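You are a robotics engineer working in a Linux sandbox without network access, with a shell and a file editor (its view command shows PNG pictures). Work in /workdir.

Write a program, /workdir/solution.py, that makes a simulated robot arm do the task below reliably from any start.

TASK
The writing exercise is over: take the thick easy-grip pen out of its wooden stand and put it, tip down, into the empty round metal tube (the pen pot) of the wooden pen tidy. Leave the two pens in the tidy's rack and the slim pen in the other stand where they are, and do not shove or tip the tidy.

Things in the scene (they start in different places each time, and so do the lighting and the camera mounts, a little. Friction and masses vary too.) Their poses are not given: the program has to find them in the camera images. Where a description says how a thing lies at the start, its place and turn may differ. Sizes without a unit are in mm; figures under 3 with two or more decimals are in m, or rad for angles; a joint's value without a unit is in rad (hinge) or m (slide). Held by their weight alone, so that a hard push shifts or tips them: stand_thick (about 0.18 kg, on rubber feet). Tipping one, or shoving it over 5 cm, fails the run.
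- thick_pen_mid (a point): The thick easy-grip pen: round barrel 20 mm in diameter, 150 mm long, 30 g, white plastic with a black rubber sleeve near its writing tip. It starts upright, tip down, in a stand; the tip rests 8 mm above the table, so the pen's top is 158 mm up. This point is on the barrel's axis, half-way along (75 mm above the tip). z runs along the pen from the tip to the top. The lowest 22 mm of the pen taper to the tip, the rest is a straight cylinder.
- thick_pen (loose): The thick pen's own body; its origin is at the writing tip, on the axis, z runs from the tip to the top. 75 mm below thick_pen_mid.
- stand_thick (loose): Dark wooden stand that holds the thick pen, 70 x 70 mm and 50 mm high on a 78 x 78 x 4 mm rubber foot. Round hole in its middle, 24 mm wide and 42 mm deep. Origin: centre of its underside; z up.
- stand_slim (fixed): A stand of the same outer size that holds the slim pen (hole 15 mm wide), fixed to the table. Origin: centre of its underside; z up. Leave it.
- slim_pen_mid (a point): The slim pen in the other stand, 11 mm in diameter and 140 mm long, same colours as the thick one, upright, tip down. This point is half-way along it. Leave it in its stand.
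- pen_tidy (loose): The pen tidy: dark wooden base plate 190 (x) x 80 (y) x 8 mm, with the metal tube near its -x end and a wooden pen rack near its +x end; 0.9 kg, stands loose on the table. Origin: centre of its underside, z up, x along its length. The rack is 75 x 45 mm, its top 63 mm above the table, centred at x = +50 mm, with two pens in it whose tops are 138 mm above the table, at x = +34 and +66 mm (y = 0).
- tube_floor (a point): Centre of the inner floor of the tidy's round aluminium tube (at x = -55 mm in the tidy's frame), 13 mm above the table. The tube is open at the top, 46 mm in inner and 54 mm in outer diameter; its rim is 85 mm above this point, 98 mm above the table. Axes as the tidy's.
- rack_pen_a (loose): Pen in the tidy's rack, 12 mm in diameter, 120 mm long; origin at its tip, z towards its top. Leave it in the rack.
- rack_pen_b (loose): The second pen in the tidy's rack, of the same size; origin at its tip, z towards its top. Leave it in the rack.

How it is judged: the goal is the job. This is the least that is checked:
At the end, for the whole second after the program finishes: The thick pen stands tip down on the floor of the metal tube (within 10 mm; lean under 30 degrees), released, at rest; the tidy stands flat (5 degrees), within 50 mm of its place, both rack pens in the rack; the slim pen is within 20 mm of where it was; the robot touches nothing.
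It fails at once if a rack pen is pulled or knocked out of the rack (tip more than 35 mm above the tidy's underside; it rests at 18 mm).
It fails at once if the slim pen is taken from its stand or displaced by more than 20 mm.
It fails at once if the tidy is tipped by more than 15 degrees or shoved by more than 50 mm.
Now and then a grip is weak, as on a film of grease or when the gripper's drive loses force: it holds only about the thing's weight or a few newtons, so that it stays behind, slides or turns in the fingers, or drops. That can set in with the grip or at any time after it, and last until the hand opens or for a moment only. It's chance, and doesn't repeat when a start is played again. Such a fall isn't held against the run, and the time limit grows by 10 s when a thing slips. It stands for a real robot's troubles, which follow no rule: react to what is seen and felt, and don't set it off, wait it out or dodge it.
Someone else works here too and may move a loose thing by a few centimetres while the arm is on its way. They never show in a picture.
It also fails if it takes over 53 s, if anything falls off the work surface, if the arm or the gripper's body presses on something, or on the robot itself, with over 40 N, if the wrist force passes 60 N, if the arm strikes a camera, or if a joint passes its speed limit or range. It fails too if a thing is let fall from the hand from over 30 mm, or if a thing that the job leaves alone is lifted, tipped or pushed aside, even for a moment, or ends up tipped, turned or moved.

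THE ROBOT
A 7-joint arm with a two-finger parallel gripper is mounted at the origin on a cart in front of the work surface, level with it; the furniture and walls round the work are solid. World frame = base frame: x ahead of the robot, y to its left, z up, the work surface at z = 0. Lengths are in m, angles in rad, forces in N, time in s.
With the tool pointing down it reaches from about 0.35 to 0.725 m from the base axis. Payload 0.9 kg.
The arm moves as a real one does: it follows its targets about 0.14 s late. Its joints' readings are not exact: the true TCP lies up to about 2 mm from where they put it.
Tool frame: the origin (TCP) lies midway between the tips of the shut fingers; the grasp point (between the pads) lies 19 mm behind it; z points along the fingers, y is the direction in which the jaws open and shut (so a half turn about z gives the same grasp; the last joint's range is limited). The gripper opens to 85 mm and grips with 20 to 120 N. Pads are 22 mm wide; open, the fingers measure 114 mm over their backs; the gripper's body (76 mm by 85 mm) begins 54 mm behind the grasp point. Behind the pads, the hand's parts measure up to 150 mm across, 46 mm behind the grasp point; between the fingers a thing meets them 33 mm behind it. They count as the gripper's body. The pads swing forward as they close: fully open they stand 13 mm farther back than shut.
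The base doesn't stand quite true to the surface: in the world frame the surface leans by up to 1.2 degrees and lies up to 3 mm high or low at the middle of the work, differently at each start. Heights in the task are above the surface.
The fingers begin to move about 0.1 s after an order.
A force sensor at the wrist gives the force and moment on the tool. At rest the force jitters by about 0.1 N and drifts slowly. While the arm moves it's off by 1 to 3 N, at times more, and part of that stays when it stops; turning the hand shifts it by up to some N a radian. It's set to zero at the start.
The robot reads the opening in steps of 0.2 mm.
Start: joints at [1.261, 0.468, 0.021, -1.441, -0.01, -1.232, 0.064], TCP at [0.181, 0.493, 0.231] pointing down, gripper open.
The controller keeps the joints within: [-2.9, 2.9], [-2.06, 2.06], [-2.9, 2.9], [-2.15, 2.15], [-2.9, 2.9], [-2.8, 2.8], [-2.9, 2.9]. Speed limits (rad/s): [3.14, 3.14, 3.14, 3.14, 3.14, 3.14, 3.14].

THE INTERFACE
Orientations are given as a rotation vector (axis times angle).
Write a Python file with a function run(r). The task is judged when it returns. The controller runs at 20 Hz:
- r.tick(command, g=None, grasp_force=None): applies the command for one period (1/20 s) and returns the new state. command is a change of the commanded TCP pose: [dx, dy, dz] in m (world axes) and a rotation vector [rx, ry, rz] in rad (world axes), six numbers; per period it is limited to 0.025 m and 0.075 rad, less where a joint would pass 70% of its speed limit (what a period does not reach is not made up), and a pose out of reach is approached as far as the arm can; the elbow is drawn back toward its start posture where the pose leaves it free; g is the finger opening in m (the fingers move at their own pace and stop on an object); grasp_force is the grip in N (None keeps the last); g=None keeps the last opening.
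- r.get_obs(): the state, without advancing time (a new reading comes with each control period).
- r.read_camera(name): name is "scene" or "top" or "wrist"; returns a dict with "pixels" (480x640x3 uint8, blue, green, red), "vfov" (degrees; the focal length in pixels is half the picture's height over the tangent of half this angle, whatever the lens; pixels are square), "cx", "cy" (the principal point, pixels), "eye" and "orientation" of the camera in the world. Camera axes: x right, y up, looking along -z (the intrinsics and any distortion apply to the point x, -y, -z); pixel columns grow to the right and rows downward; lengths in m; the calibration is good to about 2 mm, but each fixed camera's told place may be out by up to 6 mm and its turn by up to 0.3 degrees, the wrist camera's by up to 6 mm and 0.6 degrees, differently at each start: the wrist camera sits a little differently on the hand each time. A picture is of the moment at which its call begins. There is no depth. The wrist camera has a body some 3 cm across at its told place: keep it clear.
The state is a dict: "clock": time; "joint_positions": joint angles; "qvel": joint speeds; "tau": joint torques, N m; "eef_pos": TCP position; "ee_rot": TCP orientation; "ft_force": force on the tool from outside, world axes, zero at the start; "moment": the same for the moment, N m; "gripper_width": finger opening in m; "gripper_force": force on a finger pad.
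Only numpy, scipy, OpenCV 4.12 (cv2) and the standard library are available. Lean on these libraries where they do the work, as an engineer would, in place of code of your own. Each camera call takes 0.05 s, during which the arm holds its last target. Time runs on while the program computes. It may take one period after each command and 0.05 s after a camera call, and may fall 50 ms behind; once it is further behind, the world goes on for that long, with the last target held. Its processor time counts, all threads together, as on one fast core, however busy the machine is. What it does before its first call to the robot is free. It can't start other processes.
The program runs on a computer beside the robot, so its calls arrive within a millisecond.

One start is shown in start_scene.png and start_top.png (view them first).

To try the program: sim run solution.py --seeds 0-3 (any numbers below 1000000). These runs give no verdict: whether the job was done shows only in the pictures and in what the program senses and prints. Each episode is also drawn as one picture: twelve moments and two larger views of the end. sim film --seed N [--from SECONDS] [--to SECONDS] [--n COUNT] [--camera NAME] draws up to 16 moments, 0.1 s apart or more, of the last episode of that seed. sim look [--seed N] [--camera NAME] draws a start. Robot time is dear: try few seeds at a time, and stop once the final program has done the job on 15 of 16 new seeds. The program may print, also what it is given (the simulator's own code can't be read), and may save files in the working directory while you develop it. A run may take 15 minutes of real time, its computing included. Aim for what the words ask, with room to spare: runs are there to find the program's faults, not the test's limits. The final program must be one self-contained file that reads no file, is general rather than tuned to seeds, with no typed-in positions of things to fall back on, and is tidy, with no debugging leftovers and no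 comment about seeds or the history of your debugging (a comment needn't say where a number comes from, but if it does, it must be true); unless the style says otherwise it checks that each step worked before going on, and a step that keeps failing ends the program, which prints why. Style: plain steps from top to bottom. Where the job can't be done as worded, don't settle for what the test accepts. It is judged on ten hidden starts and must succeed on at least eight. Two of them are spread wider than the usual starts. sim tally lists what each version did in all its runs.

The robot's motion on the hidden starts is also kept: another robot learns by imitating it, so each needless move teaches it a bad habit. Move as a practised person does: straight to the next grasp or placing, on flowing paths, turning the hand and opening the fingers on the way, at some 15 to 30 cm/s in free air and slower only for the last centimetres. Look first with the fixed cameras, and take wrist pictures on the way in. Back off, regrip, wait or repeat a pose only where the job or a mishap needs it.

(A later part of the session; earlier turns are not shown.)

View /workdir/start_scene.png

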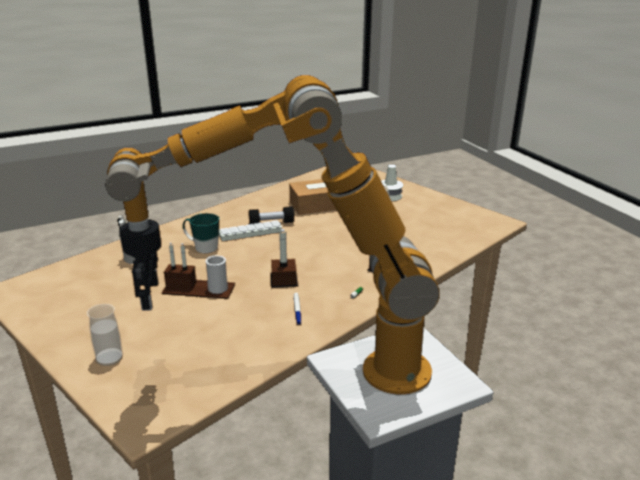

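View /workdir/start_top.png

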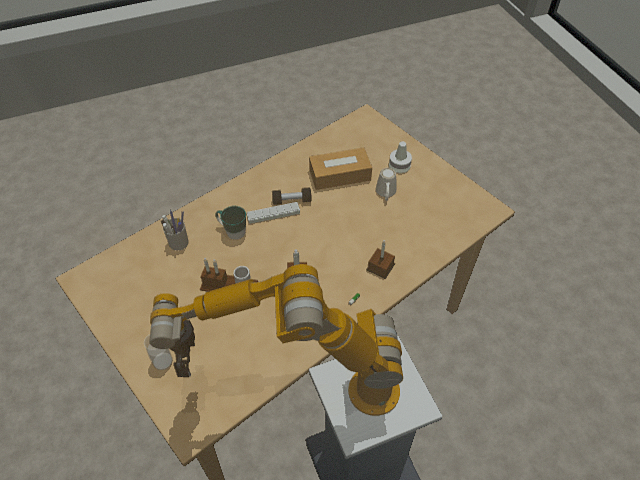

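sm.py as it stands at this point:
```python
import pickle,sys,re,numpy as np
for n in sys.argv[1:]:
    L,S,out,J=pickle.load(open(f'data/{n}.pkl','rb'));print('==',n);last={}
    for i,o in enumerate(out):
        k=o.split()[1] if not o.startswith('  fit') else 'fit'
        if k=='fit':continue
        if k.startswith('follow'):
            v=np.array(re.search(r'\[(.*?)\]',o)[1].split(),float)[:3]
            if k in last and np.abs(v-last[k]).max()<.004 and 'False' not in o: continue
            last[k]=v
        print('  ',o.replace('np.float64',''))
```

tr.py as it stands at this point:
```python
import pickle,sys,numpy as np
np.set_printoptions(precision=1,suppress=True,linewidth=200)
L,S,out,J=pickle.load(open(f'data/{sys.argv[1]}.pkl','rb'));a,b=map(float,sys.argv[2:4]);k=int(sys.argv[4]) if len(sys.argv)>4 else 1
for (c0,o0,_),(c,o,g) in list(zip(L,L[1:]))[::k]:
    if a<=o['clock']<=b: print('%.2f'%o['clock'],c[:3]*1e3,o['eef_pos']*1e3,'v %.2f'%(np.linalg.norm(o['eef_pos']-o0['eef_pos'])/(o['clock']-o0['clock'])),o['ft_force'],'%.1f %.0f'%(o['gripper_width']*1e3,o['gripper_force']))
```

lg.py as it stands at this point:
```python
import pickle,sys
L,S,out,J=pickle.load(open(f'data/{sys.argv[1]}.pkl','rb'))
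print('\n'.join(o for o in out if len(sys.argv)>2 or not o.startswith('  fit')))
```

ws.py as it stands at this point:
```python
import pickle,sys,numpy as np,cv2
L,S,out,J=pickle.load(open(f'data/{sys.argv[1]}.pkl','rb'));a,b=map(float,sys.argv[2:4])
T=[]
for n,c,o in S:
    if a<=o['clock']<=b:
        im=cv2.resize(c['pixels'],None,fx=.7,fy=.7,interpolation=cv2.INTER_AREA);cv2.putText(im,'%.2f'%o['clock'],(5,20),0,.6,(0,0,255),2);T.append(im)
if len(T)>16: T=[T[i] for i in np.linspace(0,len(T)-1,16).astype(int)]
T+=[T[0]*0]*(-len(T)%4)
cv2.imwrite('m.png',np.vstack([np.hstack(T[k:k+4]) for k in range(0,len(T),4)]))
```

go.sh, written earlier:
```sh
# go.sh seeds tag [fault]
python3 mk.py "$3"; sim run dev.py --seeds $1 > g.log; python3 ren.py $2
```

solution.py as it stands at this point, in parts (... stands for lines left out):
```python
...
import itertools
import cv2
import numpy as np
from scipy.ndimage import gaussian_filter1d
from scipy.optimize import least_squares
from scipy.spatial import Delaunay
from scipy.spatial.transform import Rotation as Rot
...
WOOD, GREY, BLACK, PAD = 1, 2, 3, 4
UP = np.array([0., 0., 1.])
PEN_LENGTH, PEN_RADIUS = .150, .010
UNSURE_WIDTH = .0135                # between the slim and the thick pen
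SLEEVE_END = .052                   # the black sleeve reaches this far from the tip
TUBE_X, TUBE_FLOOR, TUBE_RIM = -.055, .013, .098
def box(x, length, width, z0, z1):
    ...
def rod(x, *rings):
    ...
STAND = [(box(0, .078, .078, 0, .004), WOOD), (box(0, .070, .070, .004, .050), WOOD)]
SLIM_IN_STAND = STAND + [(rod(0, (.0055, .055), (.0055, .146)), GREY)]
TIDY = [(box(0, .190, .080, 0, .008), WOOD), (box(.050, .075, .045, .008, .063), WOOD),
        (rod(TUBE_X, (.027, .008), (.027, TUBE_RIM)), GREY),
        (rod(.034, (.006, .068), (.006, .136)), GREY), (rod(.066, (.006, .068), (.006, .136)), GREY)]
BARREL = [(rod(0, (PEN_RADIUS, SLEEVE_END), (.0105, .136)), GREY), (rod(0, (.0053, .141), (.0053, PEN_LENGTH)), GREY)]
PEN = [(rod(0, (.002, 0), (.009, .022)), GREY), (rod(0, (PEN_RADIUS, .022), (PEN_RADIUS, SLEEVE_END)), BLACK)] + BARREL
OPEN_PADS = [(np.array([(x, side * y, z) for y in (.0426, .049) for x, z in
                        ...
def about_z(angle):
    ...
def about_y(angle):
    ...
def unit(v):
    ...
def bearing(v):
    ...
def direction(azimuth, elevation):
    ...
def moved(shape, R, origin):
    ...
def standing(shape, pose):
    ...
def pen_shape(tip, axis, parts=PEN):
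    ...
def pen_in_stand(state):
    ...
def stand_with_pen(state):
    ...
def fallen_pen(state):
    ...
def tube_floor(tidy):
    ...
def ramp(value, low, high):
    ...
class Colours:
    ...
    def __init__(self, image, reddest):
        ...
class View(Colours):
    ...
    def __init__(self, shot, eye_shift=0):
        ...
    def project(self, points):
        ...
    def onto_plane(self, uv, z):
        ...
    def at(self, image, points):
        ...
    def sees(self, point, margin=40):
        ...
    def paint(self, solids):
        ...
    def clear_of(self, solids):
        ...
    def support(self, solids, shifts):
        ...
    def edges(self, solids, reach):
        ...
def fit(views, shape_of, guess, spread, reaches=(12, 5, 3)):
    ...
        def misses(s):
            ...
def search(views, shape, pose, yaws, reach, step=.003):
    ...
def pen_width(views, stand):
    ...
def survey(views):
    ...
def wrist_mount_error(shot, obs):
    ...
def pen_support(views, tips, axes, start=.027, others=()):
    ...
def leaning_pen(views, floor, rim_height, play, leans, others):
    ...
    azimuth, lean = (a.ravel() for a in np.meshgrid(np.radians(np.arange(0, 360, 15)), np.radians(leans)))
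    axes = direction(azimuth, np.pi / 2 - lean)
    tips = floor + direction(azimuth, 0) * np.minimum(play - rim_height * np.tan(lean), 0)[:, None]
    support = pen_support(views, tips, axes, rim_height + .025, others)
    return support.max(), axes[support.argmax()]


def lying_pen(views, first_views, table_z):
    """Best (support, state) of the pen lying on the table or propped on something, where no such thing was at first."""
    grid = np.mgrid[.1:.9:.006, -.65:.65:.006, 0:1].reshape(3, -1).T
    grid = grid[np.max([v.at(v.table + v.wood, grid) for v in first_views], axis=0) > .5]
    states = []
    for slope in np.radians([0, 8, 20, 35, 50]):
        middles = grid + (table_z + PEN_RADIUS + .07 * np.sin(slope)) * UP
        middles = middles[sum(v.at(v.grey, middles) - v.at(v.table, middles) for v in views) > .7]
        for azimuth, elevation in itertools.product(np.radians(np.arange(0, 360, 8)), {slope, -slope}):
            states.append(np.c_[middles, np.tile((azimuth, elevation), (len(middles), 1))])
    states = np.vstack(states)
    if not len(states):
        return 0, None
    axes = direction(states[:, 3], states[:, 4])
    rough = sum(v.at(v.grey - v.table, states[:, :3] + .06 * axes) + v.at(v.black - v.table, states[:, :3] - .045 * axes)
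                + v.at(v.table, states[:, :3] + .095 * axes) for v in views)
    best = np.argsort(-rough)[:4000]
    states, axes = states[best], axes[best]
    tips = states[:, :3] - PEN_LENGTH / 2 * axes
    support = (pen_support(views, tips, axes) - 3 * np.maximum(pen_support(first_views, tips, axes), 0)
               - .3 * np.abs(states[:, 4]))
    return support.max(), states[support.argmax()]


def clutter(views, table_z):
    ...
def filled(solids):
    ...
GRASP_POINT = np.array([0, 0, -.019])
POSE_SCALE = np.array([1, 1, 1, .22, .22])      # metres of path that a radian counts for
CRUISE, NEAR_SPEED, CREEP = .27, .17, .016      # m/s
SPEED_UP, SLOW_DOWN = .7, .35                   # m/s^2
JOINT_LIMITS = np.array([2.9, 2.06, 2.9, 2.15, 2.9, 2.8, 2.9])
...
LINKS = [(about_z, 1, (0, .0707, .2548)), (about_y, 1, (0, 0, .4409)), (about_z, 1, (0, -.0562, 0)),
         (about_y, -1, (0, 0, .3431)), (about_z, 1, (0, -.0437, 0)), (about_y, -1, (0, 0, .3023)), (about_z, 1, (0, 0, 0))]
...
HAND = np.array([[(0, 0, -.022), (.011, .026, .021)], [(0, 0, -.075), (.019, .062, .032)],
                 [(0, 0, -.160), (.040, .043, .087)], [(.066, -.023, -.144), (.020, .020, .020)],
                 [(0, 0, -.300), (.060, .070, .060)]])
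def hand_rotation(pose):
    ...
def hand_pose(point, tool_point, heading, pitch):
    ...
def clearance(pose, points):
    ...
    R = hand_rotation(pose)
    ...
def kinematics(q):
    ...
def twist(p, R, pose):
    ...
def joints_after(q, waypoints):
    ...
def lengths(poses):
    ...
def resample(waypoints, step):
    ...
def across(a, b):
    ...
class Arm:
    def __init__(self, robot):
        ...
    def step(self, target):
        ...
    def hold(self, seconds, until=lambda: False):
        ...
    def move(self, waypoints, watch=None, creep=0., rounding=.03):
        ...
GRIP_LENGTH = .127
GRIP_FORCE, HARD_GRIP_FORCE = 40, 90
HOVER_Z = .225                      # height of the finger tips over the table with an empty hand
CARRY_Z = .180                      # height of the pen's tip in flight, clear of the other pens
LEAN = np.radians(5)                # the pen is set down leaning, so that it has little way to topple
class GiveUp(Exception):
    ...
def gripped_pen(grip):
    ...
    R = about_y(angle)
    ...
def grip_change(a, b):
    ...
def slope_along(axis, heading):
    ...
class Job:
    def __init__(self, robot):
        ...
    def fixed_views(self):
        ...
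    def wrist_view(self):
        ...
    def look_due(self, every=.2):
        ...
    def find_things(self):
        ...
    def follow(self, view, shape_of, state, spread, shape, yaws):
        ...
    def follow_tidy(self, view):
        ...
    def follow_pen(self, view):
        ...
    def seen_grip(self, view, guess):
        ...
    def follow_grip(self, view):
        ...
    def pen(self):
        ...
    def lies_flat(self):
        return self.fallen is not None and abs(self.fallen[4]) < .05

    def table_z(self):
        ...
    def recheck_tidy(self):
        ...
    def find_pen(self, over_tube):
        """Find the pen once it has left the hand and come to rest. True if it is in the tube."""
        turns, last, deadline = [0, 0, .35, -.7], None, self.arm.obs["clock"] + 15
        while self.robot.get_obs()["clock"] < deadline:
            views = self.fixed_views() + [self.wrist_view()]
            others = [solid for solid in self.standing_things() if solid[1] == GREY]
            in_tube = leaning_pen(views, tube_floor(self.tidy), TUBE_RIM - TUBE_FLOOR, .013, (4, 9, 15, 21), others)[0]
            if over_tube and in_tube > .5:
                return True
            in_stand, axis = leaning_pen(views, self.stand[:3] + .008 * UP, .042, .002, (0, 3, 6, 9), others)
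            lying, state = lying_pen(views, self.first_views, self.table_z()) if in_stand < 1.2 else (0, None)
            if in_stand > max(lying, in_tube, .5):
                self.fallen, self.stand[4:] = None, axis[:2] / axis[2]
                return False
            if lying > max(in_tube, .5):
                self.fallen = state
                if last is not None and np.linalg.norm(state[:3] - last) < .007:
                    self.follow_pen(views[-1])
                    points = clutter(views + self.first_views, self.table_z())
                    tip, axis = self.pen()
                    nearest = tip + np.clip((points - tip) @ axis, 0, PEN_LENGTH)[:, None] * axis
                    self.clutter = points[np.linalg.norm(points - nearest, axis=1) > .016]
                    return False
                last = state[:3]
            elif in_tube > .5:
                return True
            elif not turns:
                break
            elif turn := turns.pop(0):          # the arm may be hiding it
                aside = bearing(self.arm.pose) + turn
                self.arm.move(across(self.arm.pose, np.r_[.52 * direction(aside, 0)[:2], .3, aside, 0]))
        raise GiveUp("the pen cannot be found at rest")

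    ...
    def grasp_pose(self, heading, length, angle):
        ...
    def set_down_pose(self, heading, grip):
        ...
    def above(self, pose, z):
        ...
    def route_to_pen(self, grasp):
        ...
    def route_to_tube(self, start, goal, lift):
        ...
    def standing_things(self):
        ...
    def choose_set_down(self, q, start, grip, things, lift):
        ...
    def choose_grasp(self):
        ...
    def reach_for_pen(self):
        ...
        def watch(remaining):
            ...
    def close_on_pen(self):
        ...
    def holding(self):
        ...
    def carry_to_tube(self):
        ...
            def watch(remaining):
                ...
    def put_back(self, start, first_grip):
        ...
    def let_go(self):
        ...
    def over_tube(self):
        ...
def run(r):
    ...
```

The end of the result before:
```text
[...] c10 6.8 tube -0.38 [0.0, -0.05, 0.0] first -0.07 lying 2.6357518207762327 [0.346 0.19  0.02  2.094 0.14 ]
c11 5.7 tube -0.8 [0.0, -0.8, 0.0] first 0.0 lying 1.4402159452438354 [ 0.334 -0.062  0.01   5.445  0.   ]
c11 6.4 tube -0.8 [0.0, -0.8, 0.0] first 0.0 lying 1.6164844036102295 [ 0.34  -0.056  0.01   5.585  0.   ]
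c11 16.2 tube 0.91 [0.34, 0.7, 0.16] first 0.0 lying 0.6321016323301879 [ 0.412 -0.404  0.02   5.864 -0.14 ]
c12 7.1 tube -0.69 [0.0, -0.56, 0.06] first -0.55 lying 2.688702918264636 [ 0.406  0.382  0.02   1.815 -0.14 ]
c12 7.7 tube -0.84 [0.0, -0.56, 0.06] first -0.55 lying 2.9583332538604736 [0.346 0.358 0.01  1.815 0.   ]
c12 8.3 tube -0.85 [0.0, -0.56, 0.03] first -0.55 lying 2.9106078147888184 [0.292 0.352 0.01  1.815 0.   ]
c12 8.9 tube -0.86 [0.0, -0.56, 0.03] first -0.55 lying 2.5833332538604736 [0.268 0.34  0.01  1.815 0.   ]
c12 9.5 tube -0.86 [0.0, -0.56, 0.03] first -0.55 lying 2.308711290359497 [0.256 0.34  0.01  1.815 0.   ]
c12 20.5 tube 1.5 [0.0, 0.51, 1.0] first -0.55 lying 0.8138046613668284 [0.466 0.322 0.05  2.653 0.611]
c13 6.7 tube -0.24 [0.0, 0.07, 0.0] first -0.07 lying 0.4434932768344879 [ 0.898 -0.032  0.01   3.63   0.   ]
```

```bash
cd /workdir; python3 - <<'E'
s=open('solution.py').read()
def rep(a,b):
    global s
    assert a in s,a
    s=s.replace(a,b)
rep("[0, 8, 20, 35, 50]","[0, 20, 35, 50]")
rep("- .3 * np.abs(states[:, 4])","- .5 * np.abs(states[:, 4])")
rep("def lying_pen(views, first_views, table_z):","def lying_pen(views, first_views, table_z, others):")
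rep("(pen_support(views, tips, axes) - 3 *","(pen_support(views, tips, axes, others=others) - 3 *")
rep("self.first_views, self.table_z()) if in_stand","self.first_views, self.table_z(), others) if in_stand")
rep("lying > max(in_tube, .5)","lying > max(in_tube, .75)")
rep("abs(self.fallen[4]) < .05","abs(self.fallen[4]) < .1")
rep("grid = np.mgrid[.1:.9:.006, -.65:.65:.006, 0:1].reshape(3, -1).T\n","grid = np.mgrid[.1:.85:.006, -.7:.7:.006, 0:1].reshape(3, -1).T\n    grid = grid[np.hypot(grid[:, 0], grid[:, 1]) < .85]\n")
open('solution.py','w').write(s)
E
bash go.sh 13-16 d '0.9+u*0.8' | grep -v drawn; python3 sm.py d{13..16}; bash go.sh 17-19 d '0.05+u*0.5' | grep -v drawn; python3 sm.py d{17..19}
```

```text
seed 13: ran (21.9 s, 2.45 s of it while the program computed)
  peaks (forces smoothed over 0.04 s; joint_speed as a share of its limit): {'wrist_N': 24.14, 'joint_speed': 0.3}
  printed:
    The pen slipped.
    The pen is in the tube.
    end 19.70
seed 14: ran (21.37 s, 1.72 s of it while the program computed)
  peaks (forces smoothed over 0.04 s; joint_speed as a share of its limit): {'wrist_N': 20.73, 'joint_speed': 0.41}
  printed:
    The pen slipped.
    The pen is in the tube.
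    end 19.18
seed 15: ran (19.12 s, 1.37 s of it while the program computed)
  peaks (forces smoothed over 0.04 s; joint_speed as a share of its limit): {'wrist_N': 12.6, 'joint_speed': 0.56}
  printed:
    The pen slipped.
    The pen is in the tube.
    end 16.92
seed 16: stopped at 11.80 s: the force at the wrist passed 60 N (11.8 s, 1.77 s of it while the program computed)
  peaks (forces smoothed over 0.04 s; joint_speed as a share of its limit): {'wrist_N': 60.83, 'joint_speed': 0.33}
  printed:
    The pen slipped.
    The fingers did not close on the pen.
4 run

== d13
   0.43 find_things None [0.59  0.296 0.    3.351] [ 0.61  -0.085  0.     1.309  0.     0.   ] [ 0.439 -0.353  0.     1.047] [ 0.257 -2.999  2.672]
   0.43 choose_grasp ((-0.13800635698323482), 0.127, 0)
   2.98 follow_pen True [ 0.601 -0.082 -0.002  1.314  0.007 -0.042]
   3.58 follow_pen True [ 0.597 -0.081 -0.004  1.313  0.015  0.011]
   4.38 move arrived [ 0.595 -0.08   0.114 -0.138  0.012] [0.323 0.31  4.165]
   4.78 close_on_pen True [-0.     0.126  0.   ] [ 0.003 -0.007 -0.025] 0.019006000000000002 [-0.025 -0.339 -1.052]
   4.98 follow_grip None [-0.     0.126  0.   ]
   6.18 INJECT [0.606 0.046 0.283]
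   6.48 follow_grip None [-0.002  0.227 -0.025]
   6.48 move lost [0.618 0.151 0.281 0.213 0.057] [ -2.205 -21.652   3.4  ]
   6.48 carry_to_tube False
   6.83 leaning -0.08 [-0.25  -0.067  0.966]
   6.83 leaning -1.31 [ 0.151 -0.04   0.988]
   7.16 lying 0.35337507581294914 [0.292 0.122 0.049 2.793 0.611]
   7.31 leaning -0.09 [-0.25  -0.067  0.966]
   7.31 leaning -1.31 [ 0.151 -0.04   0.988]
   7.59 lying 0.3553037629085912 [0.292 0.122 0.049 2.793 0.611]
   7.74 leaning -0.08 [-0.25  -0.067  0.966]
   7.74 leaning -1.31 [ 0.151 -0.04   0.988]
   8.04 lying 1.4478282928466797 [0.454 0.044 0.009 2.513 0.   ]
   8.19 leaning -0.09 [-0.25  -0.067  0.966]
   8.19 leaning -1.32 [ 0.151 -0.04   0.988]
   8.51 lying 1.8746206760406494 [0.442 0.038 0.009 2.234 0.   ]
   8.66 leaning -0.09 [-0.25  -0.067  0.966]
   8.66 leaning -1.31 [ 0.151 -0.04   0.988]
   9.00 lying 1.8784563541412354 [0.442 0.038 0.009 2.234 0.   ]
   9.00 follow_pen True [0.442 0.041 0.009 2.297 0.   ]
   9.07 find_pen False
   9.41 choose_grasp ((-0.8448965663670687), 0.11, 1.5)
   10.76 follow_pen True [ 0.441  0.045  0.018  2.299 -0.   ]
   13.11 move touched [ 0.417  0.073  0.002 -0.845  0.071] [ 0.014 -0.042 -0.678]
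   13.46 close_on_pen True [-0.006  0.111  1.5  ] [-0.001 -0.001  0.037] 0.018564 [-1.209 -0.23  -1.251]
   13.90 follow_grip None [-0.006  0.111  1.5  ]
   14.35 follow_tidy False [0.644 0.307 0.013]
   14.80 follow_tidy False [0.644 0.307 0.013]
   15.30 follow_tidy True [0.631 0.313 0.01 ]
   16.15 follow_tidy False [0.632 0.311 0.012]
   16.80 recheck_tidy None
   18.25 move touched [ 0.626  0.333  0.123 -1.3   -1.413] [ 0.285  0.29  -0.566]
   18.25 carry_to_tube True
   19.55 move arrived [ 0.64   0.286  0.205 -1.3   -1.413] [ 0.316  0.476 -2.035]
   19.70 leaning 1.65 [0.224 0.129 0.966]
   19.70 find_pen True
== d14
   0.48 find_things None [0.613 0.319 0.    2.234] [ 0.631 -0.306  0.     0.785  0.     0.   ] [ 0.484 -0.066  0.     1.309] [ 2.568 -1.524  0.287]
   0.58 choose_grasp ((-0.45226560105457664), 0.127, -0.12)
   3.93 follow_pen True [ 0.627 -0.315  0.001  0.681 -0.016 -0.013]
   4.53 follow_pen True [ 0.623 -0.313  0.003  0.671 -0.004  0.014]
   5.33 move arrived [ 0.623 -0.312  0.118 -0.452  0.147] [0.67  0.648 4.068]
   5.73 close_on_pen True [ 0.     0.125 -0.12 ] [ 0.002 -0.007 -0.017] 0.019006000000000002 [-0.038  0.43  -1.532]
   5.93 follow_grip None [ 0.     0.125 -0.12 ]
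   7.43 INJECT [ 0.626 -0.1    0.281]
   7.68 follow_grip None [-0.002  0.166 -0.114]
   7.93 move lost [0.632 0.068 0.316 0.103 0.18 ] [ -1.554 -38.296 -14.533]
   7.93 carry_to_tube False
   8.43 leaning 0.15 [ 0.04  -0.151  0.988]
   8.43 leaning -0.06 [-0.    -0.156  0.988]
   8.78 lying 2.703986167907715 [0.61  0.08  0.011 1.815 0.   ]
   8.93 leaning 0.14 [ 0.04  -0.151  0.988]
   8.93 leaning -0.06 [-0.078 -0.135  0.988]
   9.25 lying 2.646817684173584 [0.61  0.08  0.011 1.676 0.   ]
   9.25 follow_pen True [ 0.611  0.076  0.011  1.796 -0.   ]
   9.32 find_pen False
   9.57 choose_grasp ((-1.3457953031594463), 0.122, 1.2)
   11.17 follow_pen True [ 0.611  0.078  0.016  1.801 -0.   ]
   13.17 move arrived [ 0.602  0.119  0.001 -1.346  0.371] [0.151 0.297 2.49 ]
   13.47 close_on_pen True [-0.005  0.122  1.2  ] [-0.003 -0.002  0.079] 0.018564 [2.034 0.117 1.628]
   13.93 follow_grip None [-0.005  0.122  1.2  ]
   14.38 follow_tidy False [0.647 0.276 0.013]
   14.82 follow_tidy False [0.647 0.276 0.013]
   15.34 follow_tidy False [0.647 0.276 0.013]
   15.80 follow_tidy True [0.647 0.262 0.017]
   16.07 follow_tidy True [0.648 0.265 0.008]
   16.43 follow_tidy False [0.647 0.265 0.009]
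   17.82 move touched [ 0.653  0.288  0.129 -1.779 -1.113] [-0.08  0.42 -0.73]
   17.82 carry_to_tube True
   19.02 move arrived [ 0.643  0.244  0.205 -1.779 -1.113] [-0.126 -0.006 -2.023]
   19.18 leaning 1.74 [0.093 0.346 0.934]
   19.18 find_pen True
== d15
   0.43 find_things None [ 0.45  -0.371  0.     5.376] [0.469 0.264 0.    1.047 0.    0.   ] [0.509 0.02  0.    1.309] [-0.869  5.167  2.85 ]
   0.43 choose_grasp ((0.5132580303373084), 0.127, 0)
   1.58 follow_pen True [ 0.471  0.265 -0.003  0.781  0.013 -0.039]
   2.18 follow_pen True [ 0.466  0.268 -0.004  0.774 -0.007 -0.02 ]
   2.38 follow_pen True [ 0.463  0.27  -0.     0.776 -0.005 -0.016]
   2.98 move arrived [0.462 0.27  0.116 0.513 0.016] [-0.168  0.562  3.474]
   3.38 close_on_pen True [-0.     0.127  0.   ] [ 0.002 -0.007 -0.027] 0.019006000000000002 [ 0.138  0.625 -0.148]
   3.59 follow_grip None [-0.     0.127  0.   ]
   4.69 INJECT [0.464 0.174 0.282]
   5.14 move lost [0.463 0.034 0.281 0.047 0.044] [ 1.147 29.248  0.632]
   5.14 carry_to_tube False
   5.64 leaning -1.0 [-0.093  0.346  0.934]
   5.64 leaning -2.01 [0.052 0.091 0.995]
   5.94 lying 1.8082191944122314 [0.448 0.008 0.01  4.608 0.   ]
   6.09 leaning -1.0 [-0.135  0.078  0.988]
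   6.09 leaning -2.01 [0.052 0.091 0.995]
   6.40 lying 1.8325822353363037 [0.448 0.008 0.01  4.608 0.   ]
   6.40 follow_pen True [0.447 0.009 0.01  4.53  0.   ]
   6.47 find_pen False
   6.77 choose_grasp ((1.388107154077626), 0.122, 0.7)
   9.02 follow_pen True [ 0.448  0.012 -0.     4.538 -0.   ]
   10.02 move touched [ 0.443 -0.019  0.003  1.388  0.871] [ 0.041  0.029 -0.496]
   10.37 close_on_pen True [-0.017  0.121  0.7  ] [ 0.005  0.003 -0.017] 0.018343 [ 0.791  0.119 -0.332]
   10.82 follow_grip None [-0.017  0.121  0.7  ]
   11.27 follow_tidy False [ 0.416 -0.328  0.013]
   11.72 follow_tidy False [ 0.416 -0.328  0.013]
   12.17 follow_tidy False [ 0.416 -0.328  0.013]
   12.67 follow_tidy False [ 0.416 -0.328  0.013]
   13.07 follow_tidy True [ 0.419 -0.347 -0.001]
   13.52 follow_tidy True [ 0.421 -0.34   0.007]
   15.57 move touched [ 0.42  -0.333  0.113 -0.668 -0.613] [-0.134  0.    -0.918]
   15.57 carry_to_tube True
   16.77 move arrived [ 0.443 -0.351  0.205 -0.668 -0.613] [ 0.106  0.366 -2.918]
   16.92 leaning 0.81 [-0.31   0.179  0.934]
   16.92 find_pen True
seed 17: ran (14.4 s, 0.55 s of it while the program computed)
  peaks (forces smoothed over 0.04 s; joint_speed as a share of its limit): {'wrist_N': 12.16, 'joint_speed': 0.25}
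  printed:
    The pen slipped.
    The pen is in the tube.
    end 12.20
seed 18: ran (15.97 s, 0.72 s of it while the program computed)
  peaks (forces smoothed over 0.04 s; joint_speed as a share of its limit): {'wrist_N': 11.91, 'joint_speed': 0.26}
  printed:
    The pen slipped.
    The pen is in the tube.
    end 13.78
seed 19: ran (10.53 s, 0.63 s of it while the program computed)
  peaks (forces smoothed over 0.04 s; joint_speed as a share of its limit): {'wrist_N': 2.02, 'joint_speed': 0.47}
  printed:
    The pen slipped.
    Stopped: the pen cannot be brought to the tube as it is held
    end 8.33
3 run

== d17
   0.70 find_things None [ 0.476 -0.252  0.     0.908] [0.481 0.295 0.    0.    0.    0.   ] [ 0.578 -0.081  0.     0.262] [-3.135  0.916  3.638]
   0.70 choose_grasp ((0.549665908753461), 0.127, 0)
   1.85 follow_pen True [ 0.48   0.289  0.004  0.089  0.011 -0.052]
   2.45 follow_pen True [ 0.476  0.289  0.004  0.093 -0.011 -0.003]
   3.20 move arrived [0.473 0.289 0.121 0.55  0.03 ] [0.141 0.245 4.497]
   3.60 close_on_pen True [-0.     0.127  0.   ] [ 0.003 -0.006 -0.024] 0.019006000000000002 [ 0.546 -0.117  0.056]
   3.80 follow_grip None [-0.     0.127  0.   ]
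   3.90 INJECT [0.47  0.288 0.131]
   4.20 follow_grip None [ 0.004  0.183 -0.015]
   4.20 move lost [0.47  0.286 0.226 0.548 0.03 ] [ -1.209   0.439 -28.859]
   4.20 carry_to_tube False
   4.55 leaning -0.68 [-0.179  0.31   0.934]
   4.55 leaning 2.94 [0. 0. 1.]
   4.55 find_pen False
   4.55 choose_grasp ((0.5479445275536566), 0.127, 0)
   5.60 move arrived [ 0.475  0.289  0.121  0.548 -0.02 ] [0.161 0.34  2.975]
   6.00 close_on_pen True [-0.     0.127  0.   ] [ 0.005 -0.007 -0.049] 0.019006000000000002 [0.313 0.305 0.469]
   6.20 follow_grip None [-0.     0.127  0.   ]
   8.60 follow_tidy True [ 0.453 -0.301  0.012]
   10.90 move touched [ 0.443 -0.295  0.116 -0.59   0.087] [ 0.637 -0.513 -0.933]
   10.90 carry_to_tube True
   12.05 move arrived [ 0.44  -0.292  0.205 -0.59   0.087] [-0.028  0.411 -1.845]
   12.20 leaning 1.24 [-0.183  0.183  0.966]
   12.20 find_pen True
== d18
   0.49 find_things None [ 0.471 -0.289  0.     2.653] [0.598 0.258 0.    1.047 0.    0.   ] [ 0.639 -0.114  0.     1.309] [ 3.618 -1.02   3.875]
   0.49 choose_grasp ((0.40689973955238606), 0.127, 0)
   2.09 follow_pen True [ 0.597  0.253 -0.001  1.059 -0.023 -0.004]
   2.69 follow_pen True [ 0.592  0.256  0.002  1.048 -0.024 -0.005]
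   3.49 move arrived [0.589 0.256 0.12  0.407 0.039] [0.23  0.962 3.347]
   3.89 close_on_pen True [-0.     0.127  0.   ] [ 0.002 -0.005 -0.027] 0.019006000000000002 [ 0.234  0.376 -0.462]
   3.99 INJECT [0.589 0.256 0.12 ]
   4.09 follow_grip None [-0.     0.127  0.   ]
   4.29 follow_grip None [0.001 0.141 0.024]
   4.29 move sliding [0.587 0.255 0.171 0.407 0.039] [ -1.076  -0.34  -21.792]
   4.59 follow_grip None [ 0.013  0.167 -0.071]
   4.59 put_back None
   4.59 carry_to_tube False
   5.64 move arrived [0.585 0.254 0.221 0.407 0.039] [ 0.356  0.364 -1.711]
   5.79 leaning -0.13 [-0.179  0.31   0.934]
   5.79 leaning 2.18 [0.074 0.074 0.995]
   5.79 find_pen False
   5.89 choose_grasp ((0.4156376531178954), 0.127, -0.12)
   5.99 follow_pen True [0.593 0.257 0.007 1.056 0.078 0.049]
   6.99 move arrived [0.599 0.26  0.12  0.416 0.053] [ 1.279 -0.464  2.149]
   7.39 close_on_pen True [-0.     0.128 -0.12 ] [ 0.001 -0.006 -0.025] 0.019006000000000002 [ 0.195 -0.322  0.583]
   7.59 follow_grip None [-0.     0.128 -0.12 ]
   9.99 follow_tidy True [ 0.522 -0.331  0.015]
   12.53 move touched [ 0.516 -0.324  0.123 -0.544  0.207] [ 0.553 -0.367 -0.772]
   12.53 carry_to_tube True
   13.62 move arrived [ 0.507 -0.319  0.205 -0.544  0.207] [-0.015  0.357 -2.297]
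   13.78 leaning 0.91 [-0.253  0.253  0.934]
   13.78 find_pen True
== d19
   0.62 find_things None [0.415 0.398 0.    6.074] [ 0.505 -0.213  0.     1.047  0.     0.   ] [0.556 0.035 0.    1.309] [ 1.851  3.04  -0.373]
   0.62 choose_grasp ((-0.39944278215564183), 0.127, 0)
   3.57 follow_pen True [ 0.502 -0.231 -0.012  1.077 -0.029 -0.013]
   3.77 follow_pen True [ 0.501 -0.227 -0.009  1.084 -0.038 -0.051]
   4.37 follow_pen True [ 0.501 -0.221 -0.007  1.091 -0.029  0.001]
   4.97 move arrived [ 0.498 -0.219  0.111 -0.399  0.034] [0.221 0.735 2.654]
   5.37 close_on_pen True [0.    0.126 0.   ] [ 0.003 -0.01  -0.031] 0.019006000000000002 [-0.279  0.478 -1.138]
   5.57 follow_grip None [0.    0.126 0.   ]
   5.62 INJECT [ 0.496 -0.218  0.117]
   6.07 move lost [ 0.494 -0.215  0.238 -0.395  0.034] [  1.715  -2.4   -24.151]
   6.07 carry_to_tube False
   6.57 leaning 0.0 [-0.067  0.018  0.998]
   6.57 leaning 1.6 [ 0.151 -0.04   0.988]
   6.57 find_pen False
   6.57 choose_grasp ((-0.4101955940876378), 0.127, 0)
   7.87 move arrived [ 0.523 -0.231  0.104 -0.41  -0.33 ] [0.953 0.066 4.303]
   8.27 close_on_pen True [-0.     0.124  0.   ] [0. 0. 0.] 0.019006000000000002 [ 0.114  0.35  -0.184]
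Traceback (most recent call last):
  File "/workdir/sm.py", line 3, in <module>
    L,S,out,J=pickle.load(open(f'data/{n}.pkl','rb'));print('==',n);last={}
                          ~~~~^^^^^^^^^^^^^^^^^^^^^^
FileNotFoundError: [Errno 2] No such file or directory: 'data/d16.pkl'
```

```bash
cd /workdir; python3 tr.py d13 12.8 13.9; python3 tr.py d14 12.9 13.8; python3 lg.py d19 v | tail -22;  sim film --seed 16 --from 5.5 --to 11.8 --n 16 --camera wrist; python3 ws.py d19 5.3 9
```

View /workdir/m.png

```text
12.81 [-0.   0.  -0.8] [417.5  73.4   3.6] v 0.02 [5.4 3.  0.2] 36.0 0
12.86 [-0.   0.  -0.8] [417.5  73.4   2.8] v 0.02 [5.8 2.6 0.3] 36.0 0
12.91 [-0.   0.  -0.8] [417.5  73.5   2. ] v 0.02 [5.7 2.4 0.1] 36.0 0
12.96 [-0.   0.  -0.8] [417.5  73.4   1.3] v 0.01 [ 4.1  3.6 10.3] 36.0 5
13.01 [0.2 0.3 3.3] [417.5  73.4   1.1] v 0.00 [ 2.   5.4 24.4] 36.0 12
13.06 [0. 0. 0.] [417.5  73.4   1. ] v 0.00 [ 1.7  5.3 24.3] 36.0 12
13.11 [0. 0. 0.] [417.5  73.4   1.1] v 0.00 [ 1.6  5.4 24.4] 36.0 12
13.16 [0. 0. 2.] [417.5  73.4   1.1] v 0.00 [ 3.1  5.1 21. ] 36.0 10
13.21 [0. 0. 0.] [417.4  73.4   1.2] v 0.00 [ 5.7  3.9 10.9] 36.0 5
13.26 [0. 0. 0.] [417.4  73.4   1.5] v 0.00 [7.2 2.9 2.9] 36.0 1
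13.31 [0. 0. 0.] [416.2  73.    1.7] v 0.02 [ 4.  -1.4 18.6] 30.3 9
13.36 [0. 0. 0.] [416.1  73.1   2.2] v 0.01 [ 2.6  0.4 18.5] 23.0 9
13.41 [0. 0. 0.] [416.3  73.2   2.5] v 0.01 [ 3.6  1.1 14.9] 18.6 40
13.60 [-0.   0.   1.8] [416.3  73.2   2.5] v 0.00 [ 3.4  0.8 13.3] 18.6 39
13.65 [0.  0.  3.5] [416.2  73.2   2.6] v 0.00 [5.1 0.1 8.3] 18.6 39
13.70 [0.  0.  5.3] [415.9  73.3   3.1] v 0.01 [ 6.1  3.6 -0.5] 18.3 39
13.75 [0. 0. 7.] [414.9  73.4   4.9] v 0.04 [ 6.6  3.5 -0.9] 18.3 39
13.80 [0.  0.  8.8] [413.9  73.4   8.8] v 0.08 [ 5.2  2.1 -1.1] 18.3 39
13.85 [ 0.   0.  10.5] [414.   73.2  15.1] v 0.13 [ 7.   2.4 -0.9] 18.3 39
12.92 [-0.   0.  -0.8] [601.9 119.3   7.2] v 0.02 [-0.   1.2  0.1] 36.0 0
12.97 [-0.   0.  -0.8] [601.9 119.3   6.4] v 0.02 [-0.1  1.1  0. ] 36.0 0
13.02 [-0.   0.  -0.8] [601.8 119.3   5.6] v 0.02 [ 0.   1.3 -0.3] 36.0 0
13.07 [-0.   0.  -0.8] [601.8 119.3   4.8] v 0.02 [ 0.1  1.3 -0.5] 36.0 0
13.12 [-0.   0.  -0.8] [601.9 119.3   4. ] v 0.02 [0.3 1.1 0.1] 36.0 0
13.17 [-0.   0.  -0.6] [601.9 119.3   3.2] v 0.02 [0.6 1.4 0.1] 36.0 0
13.22 [0. 0. 0.] [601.8 119.3   2.4] v 0.02 [0.4 1.1 0. ] 36.0 0
13.27 [0. 0. 0.] [601.8 119.3   1.8] v 0.01 [ 0.4  0.9 -0.3] 36.0 0
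13.32 [0. 0. 0.] [602.7 119.5   1.8] v 0.02 [2.4 2.6 8.1] 30.1 4
13.37 [0. 0. 0.] [603.3 119.2   2.1] v 0.01 [ 0.5  4.5 16.7] 22.8 9
13.42 [0. 0. 0.] [603.7 119.1   2.4] v 0.01 [-0.3  5.5 20.1] 18.6 41
13.62 [ 0.  -0.   1.8] [603.8 119.1   2.4] v 0.00 [-2.9  3.7 19.9] 18.6 40
13.68 [0.  0.  3.5] [603.8 119.1   2.4] v 0.00 [-1.4  2.5 15.3] 18.6 39
13.72 [0.  0.  5.3] [603.7 119.2   2.7] v 0.01 [1.7 0.1 4.7] 18.6 38
13.78 [0. 0. 7.] [602.7 119.2   3.3] v 0.02 [ 0.4  0.7 -1.4] 18.3 39
  fit [ 0.004  0.117 -0.017] 0.77
5.77 follow_grip None [0.    0.126 0.   ]
  fit [ 0.004  0.137 -0.023] 0.02
  fit [0.004 0.181 0.217] 0.08
6.02 follow_grip None [0.    0.126 0.   ]
6.07 move lost [ 0.494 -0.215  0.238 -0.395  0.034] [  1.715  -2.4   -24.151]
6.07 carry_to_tube False
6.57 leaning 0.0 [-0.067  0.018  0.998]
6.57 leaning 1.6 [ 0.151 -0.04   0.988]
6.57 find_pen False
6.57 choose_grasp (np.float64(-0.4101955940876378), 0.127, 0)
  fit [ 0.501 -0.221 -0.004  1.093  0.207 -0.062] 0.66
6.77 follow_pen True [ 0.501 -0.221 -0.004  1.093  0.207 -0.062]
  fit [ 0.5   -0.221 -0.005  1.089  0.242 -0.164] 0.69
6.97 follow_pen True [ 0.5   -0.221 -0.005  1.089  0.242 -0.164]
  fit [ 0.499 -0.221 -0.006  1.087  0.262 -0.289] 0.72
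7.17 follow_pen True [ 0.499 -0.221 -0.006  1.087  0.262 -0.289]
  fit [ 0.5   -0.22  -0.006  1.092  0.231 -0.327] 0.72
7.37 follow_pen True [ 0.5   -0.22  -0.006  1.092  0.231 -0.327]
7.87 move arrived [ 0.523 -0.231  0.104 -0.41  -0.33 ] [0.953 0.066 4.303]
  fit [ 0.     0.116 -0.068] 0.38
8.27 close_on_pen True [-0.     0.124  0.   ] [0. 0. 0.] 0.019006000000000002 [ 0.114  0.35  -0.184]
picture: /workdir/pics/part_1_16.png
```

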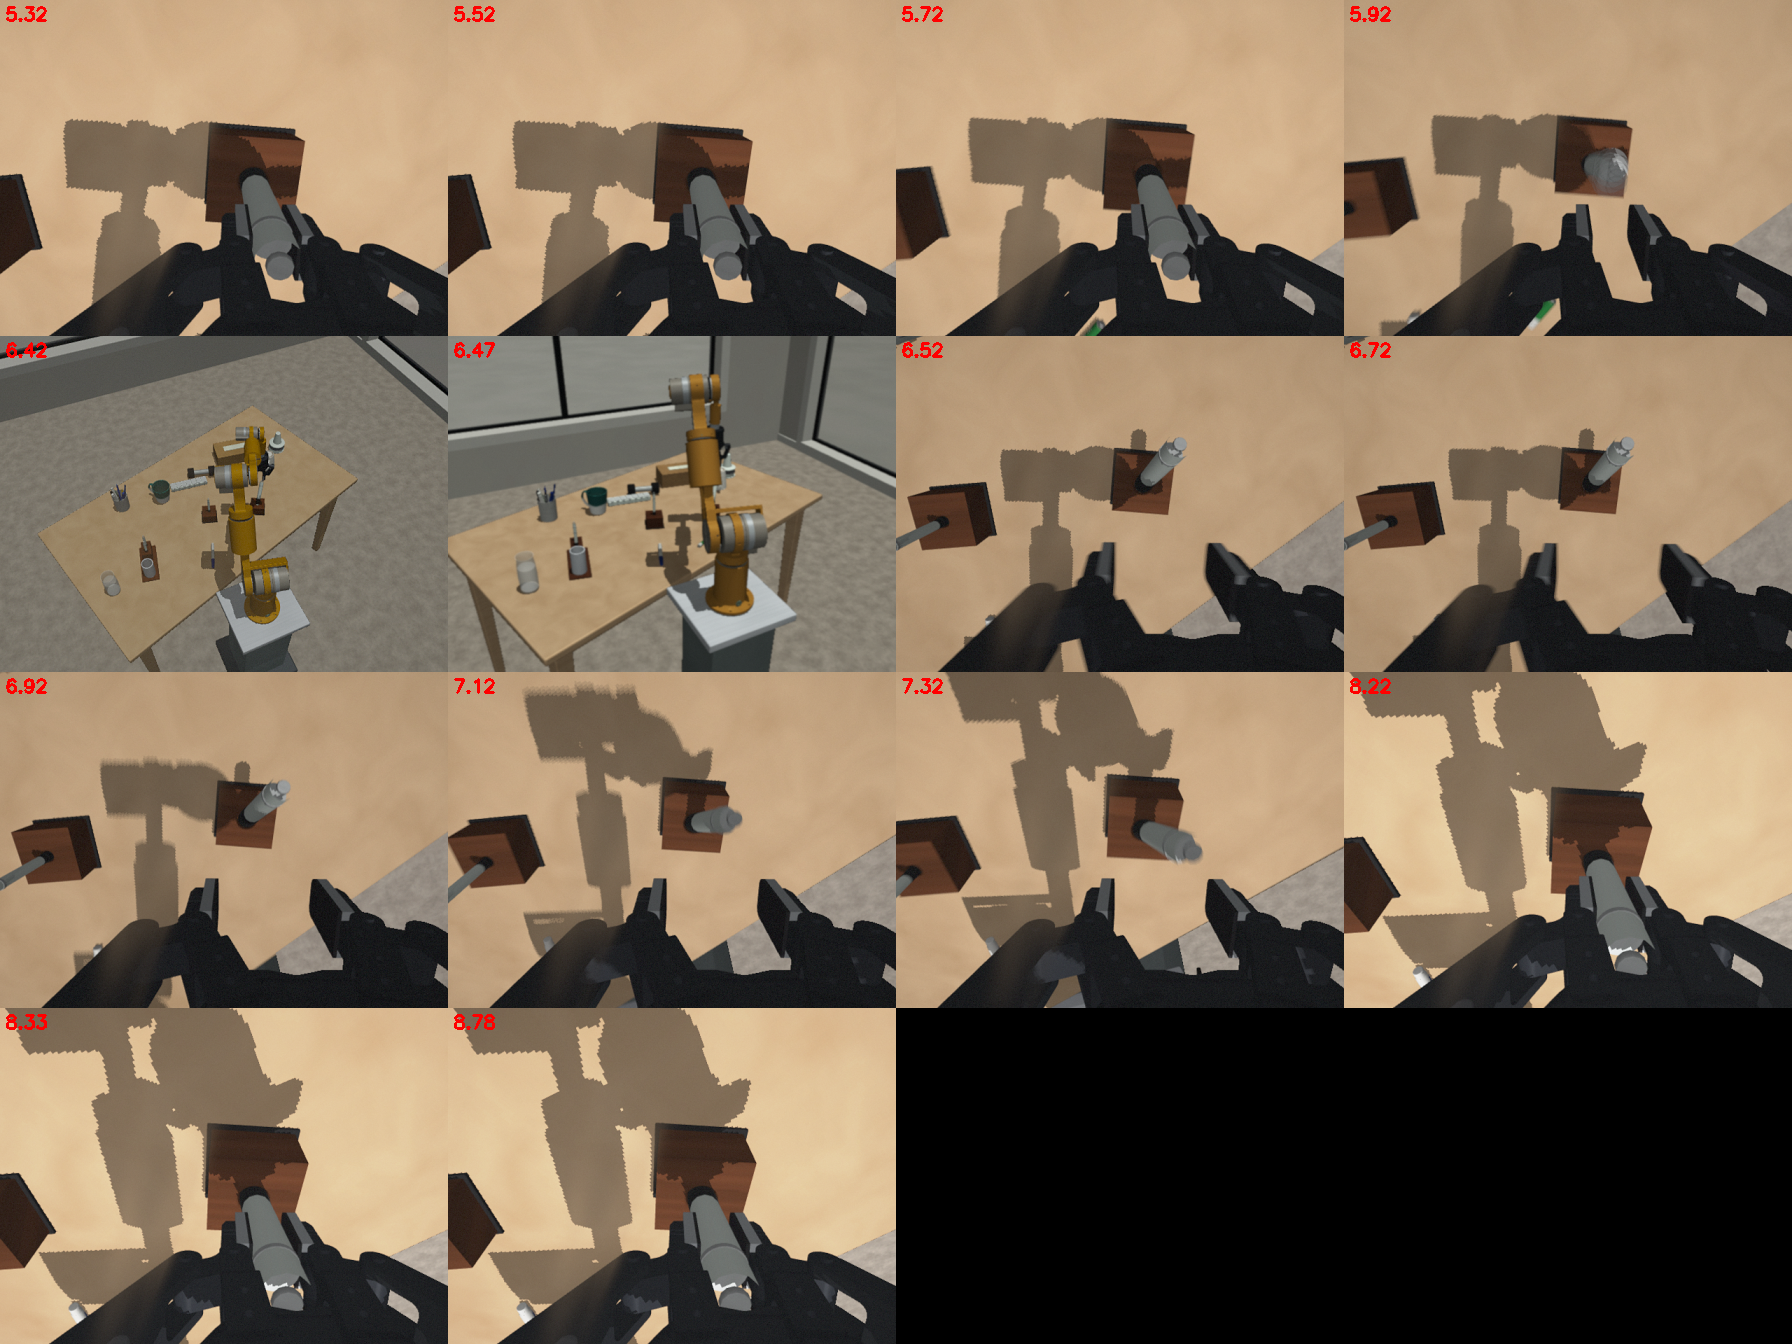

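View /workdir/pics/part_1_16.png

```bash
cd /workdir; ls -la data | tail -8; ls pics | tail -20
```

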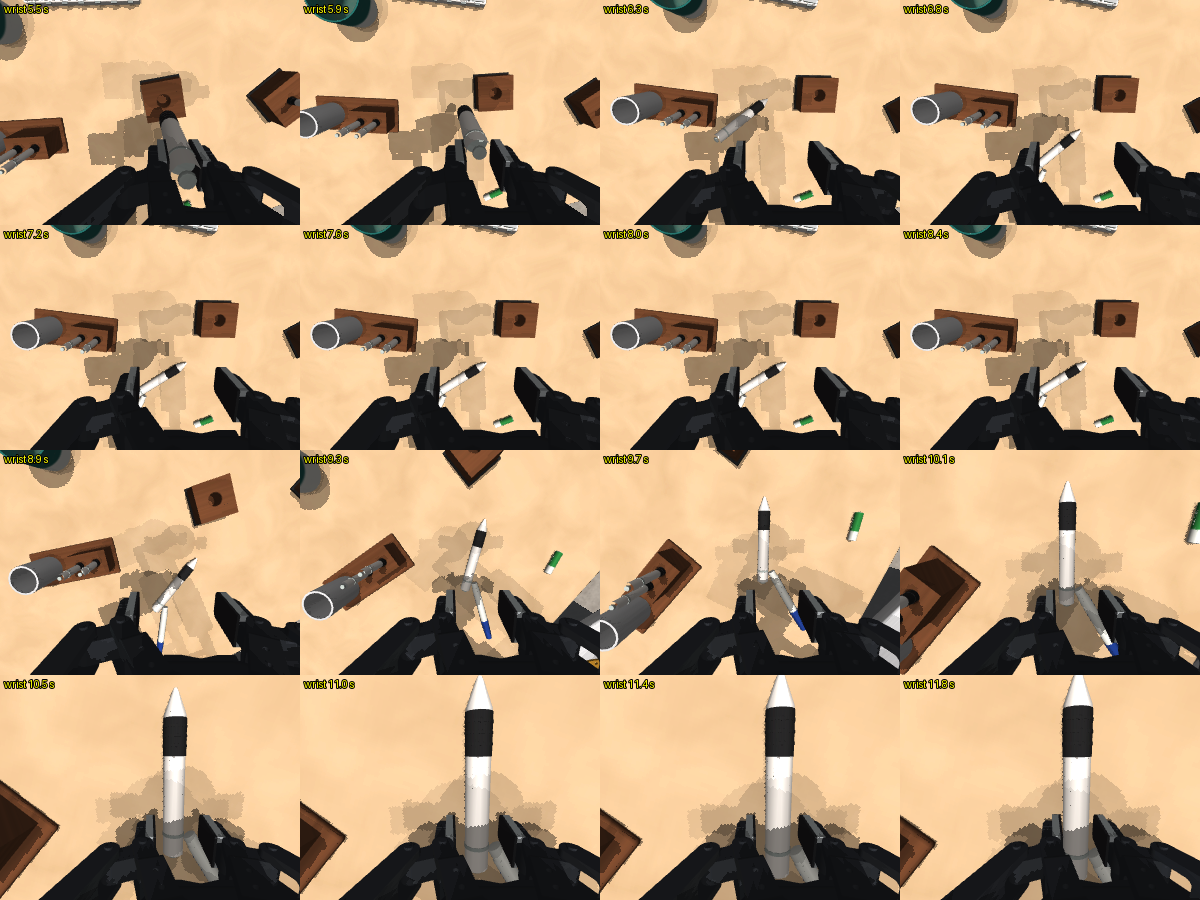

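```text
-rw-r--r-- 1 agent agent  2766232 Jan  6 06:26 s2.pkl
-rw-r--r-- 1 agent agent  2766232 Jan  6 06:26 s3.pkl
-rw-r--r-- 1 agent agent  2766232 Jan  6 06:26 s4.pkl
-rw-r--r-- 1 agent agent  2766232 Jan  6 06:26 s5.pkl
-rw-r--r-- 1 agent agent  2766232 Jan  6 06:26 s6.pkl
-rw-r--r-- 1 agent agent  2766232 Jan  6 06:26 s7.pkl
-rw-r--r-- 1 agent agent  2766232 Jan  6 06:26 s8.pkl
-rw-r--r-- 1 agent agent  2766232 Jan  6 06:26 s9.pkl
film_38_12.png
film_38_13.png
film_42_13.png
film_42_14.png
film_42_15.png
film_42_16.png
film_45_17.png
film_45_18.png
film_45_19.png
look_1.png
look_2.png
look_3.png
look_4.png
look_5.png
look_6.png
look_7.png
look_8.png
look_9.png
part_0_11.png
part_1_16.png
```

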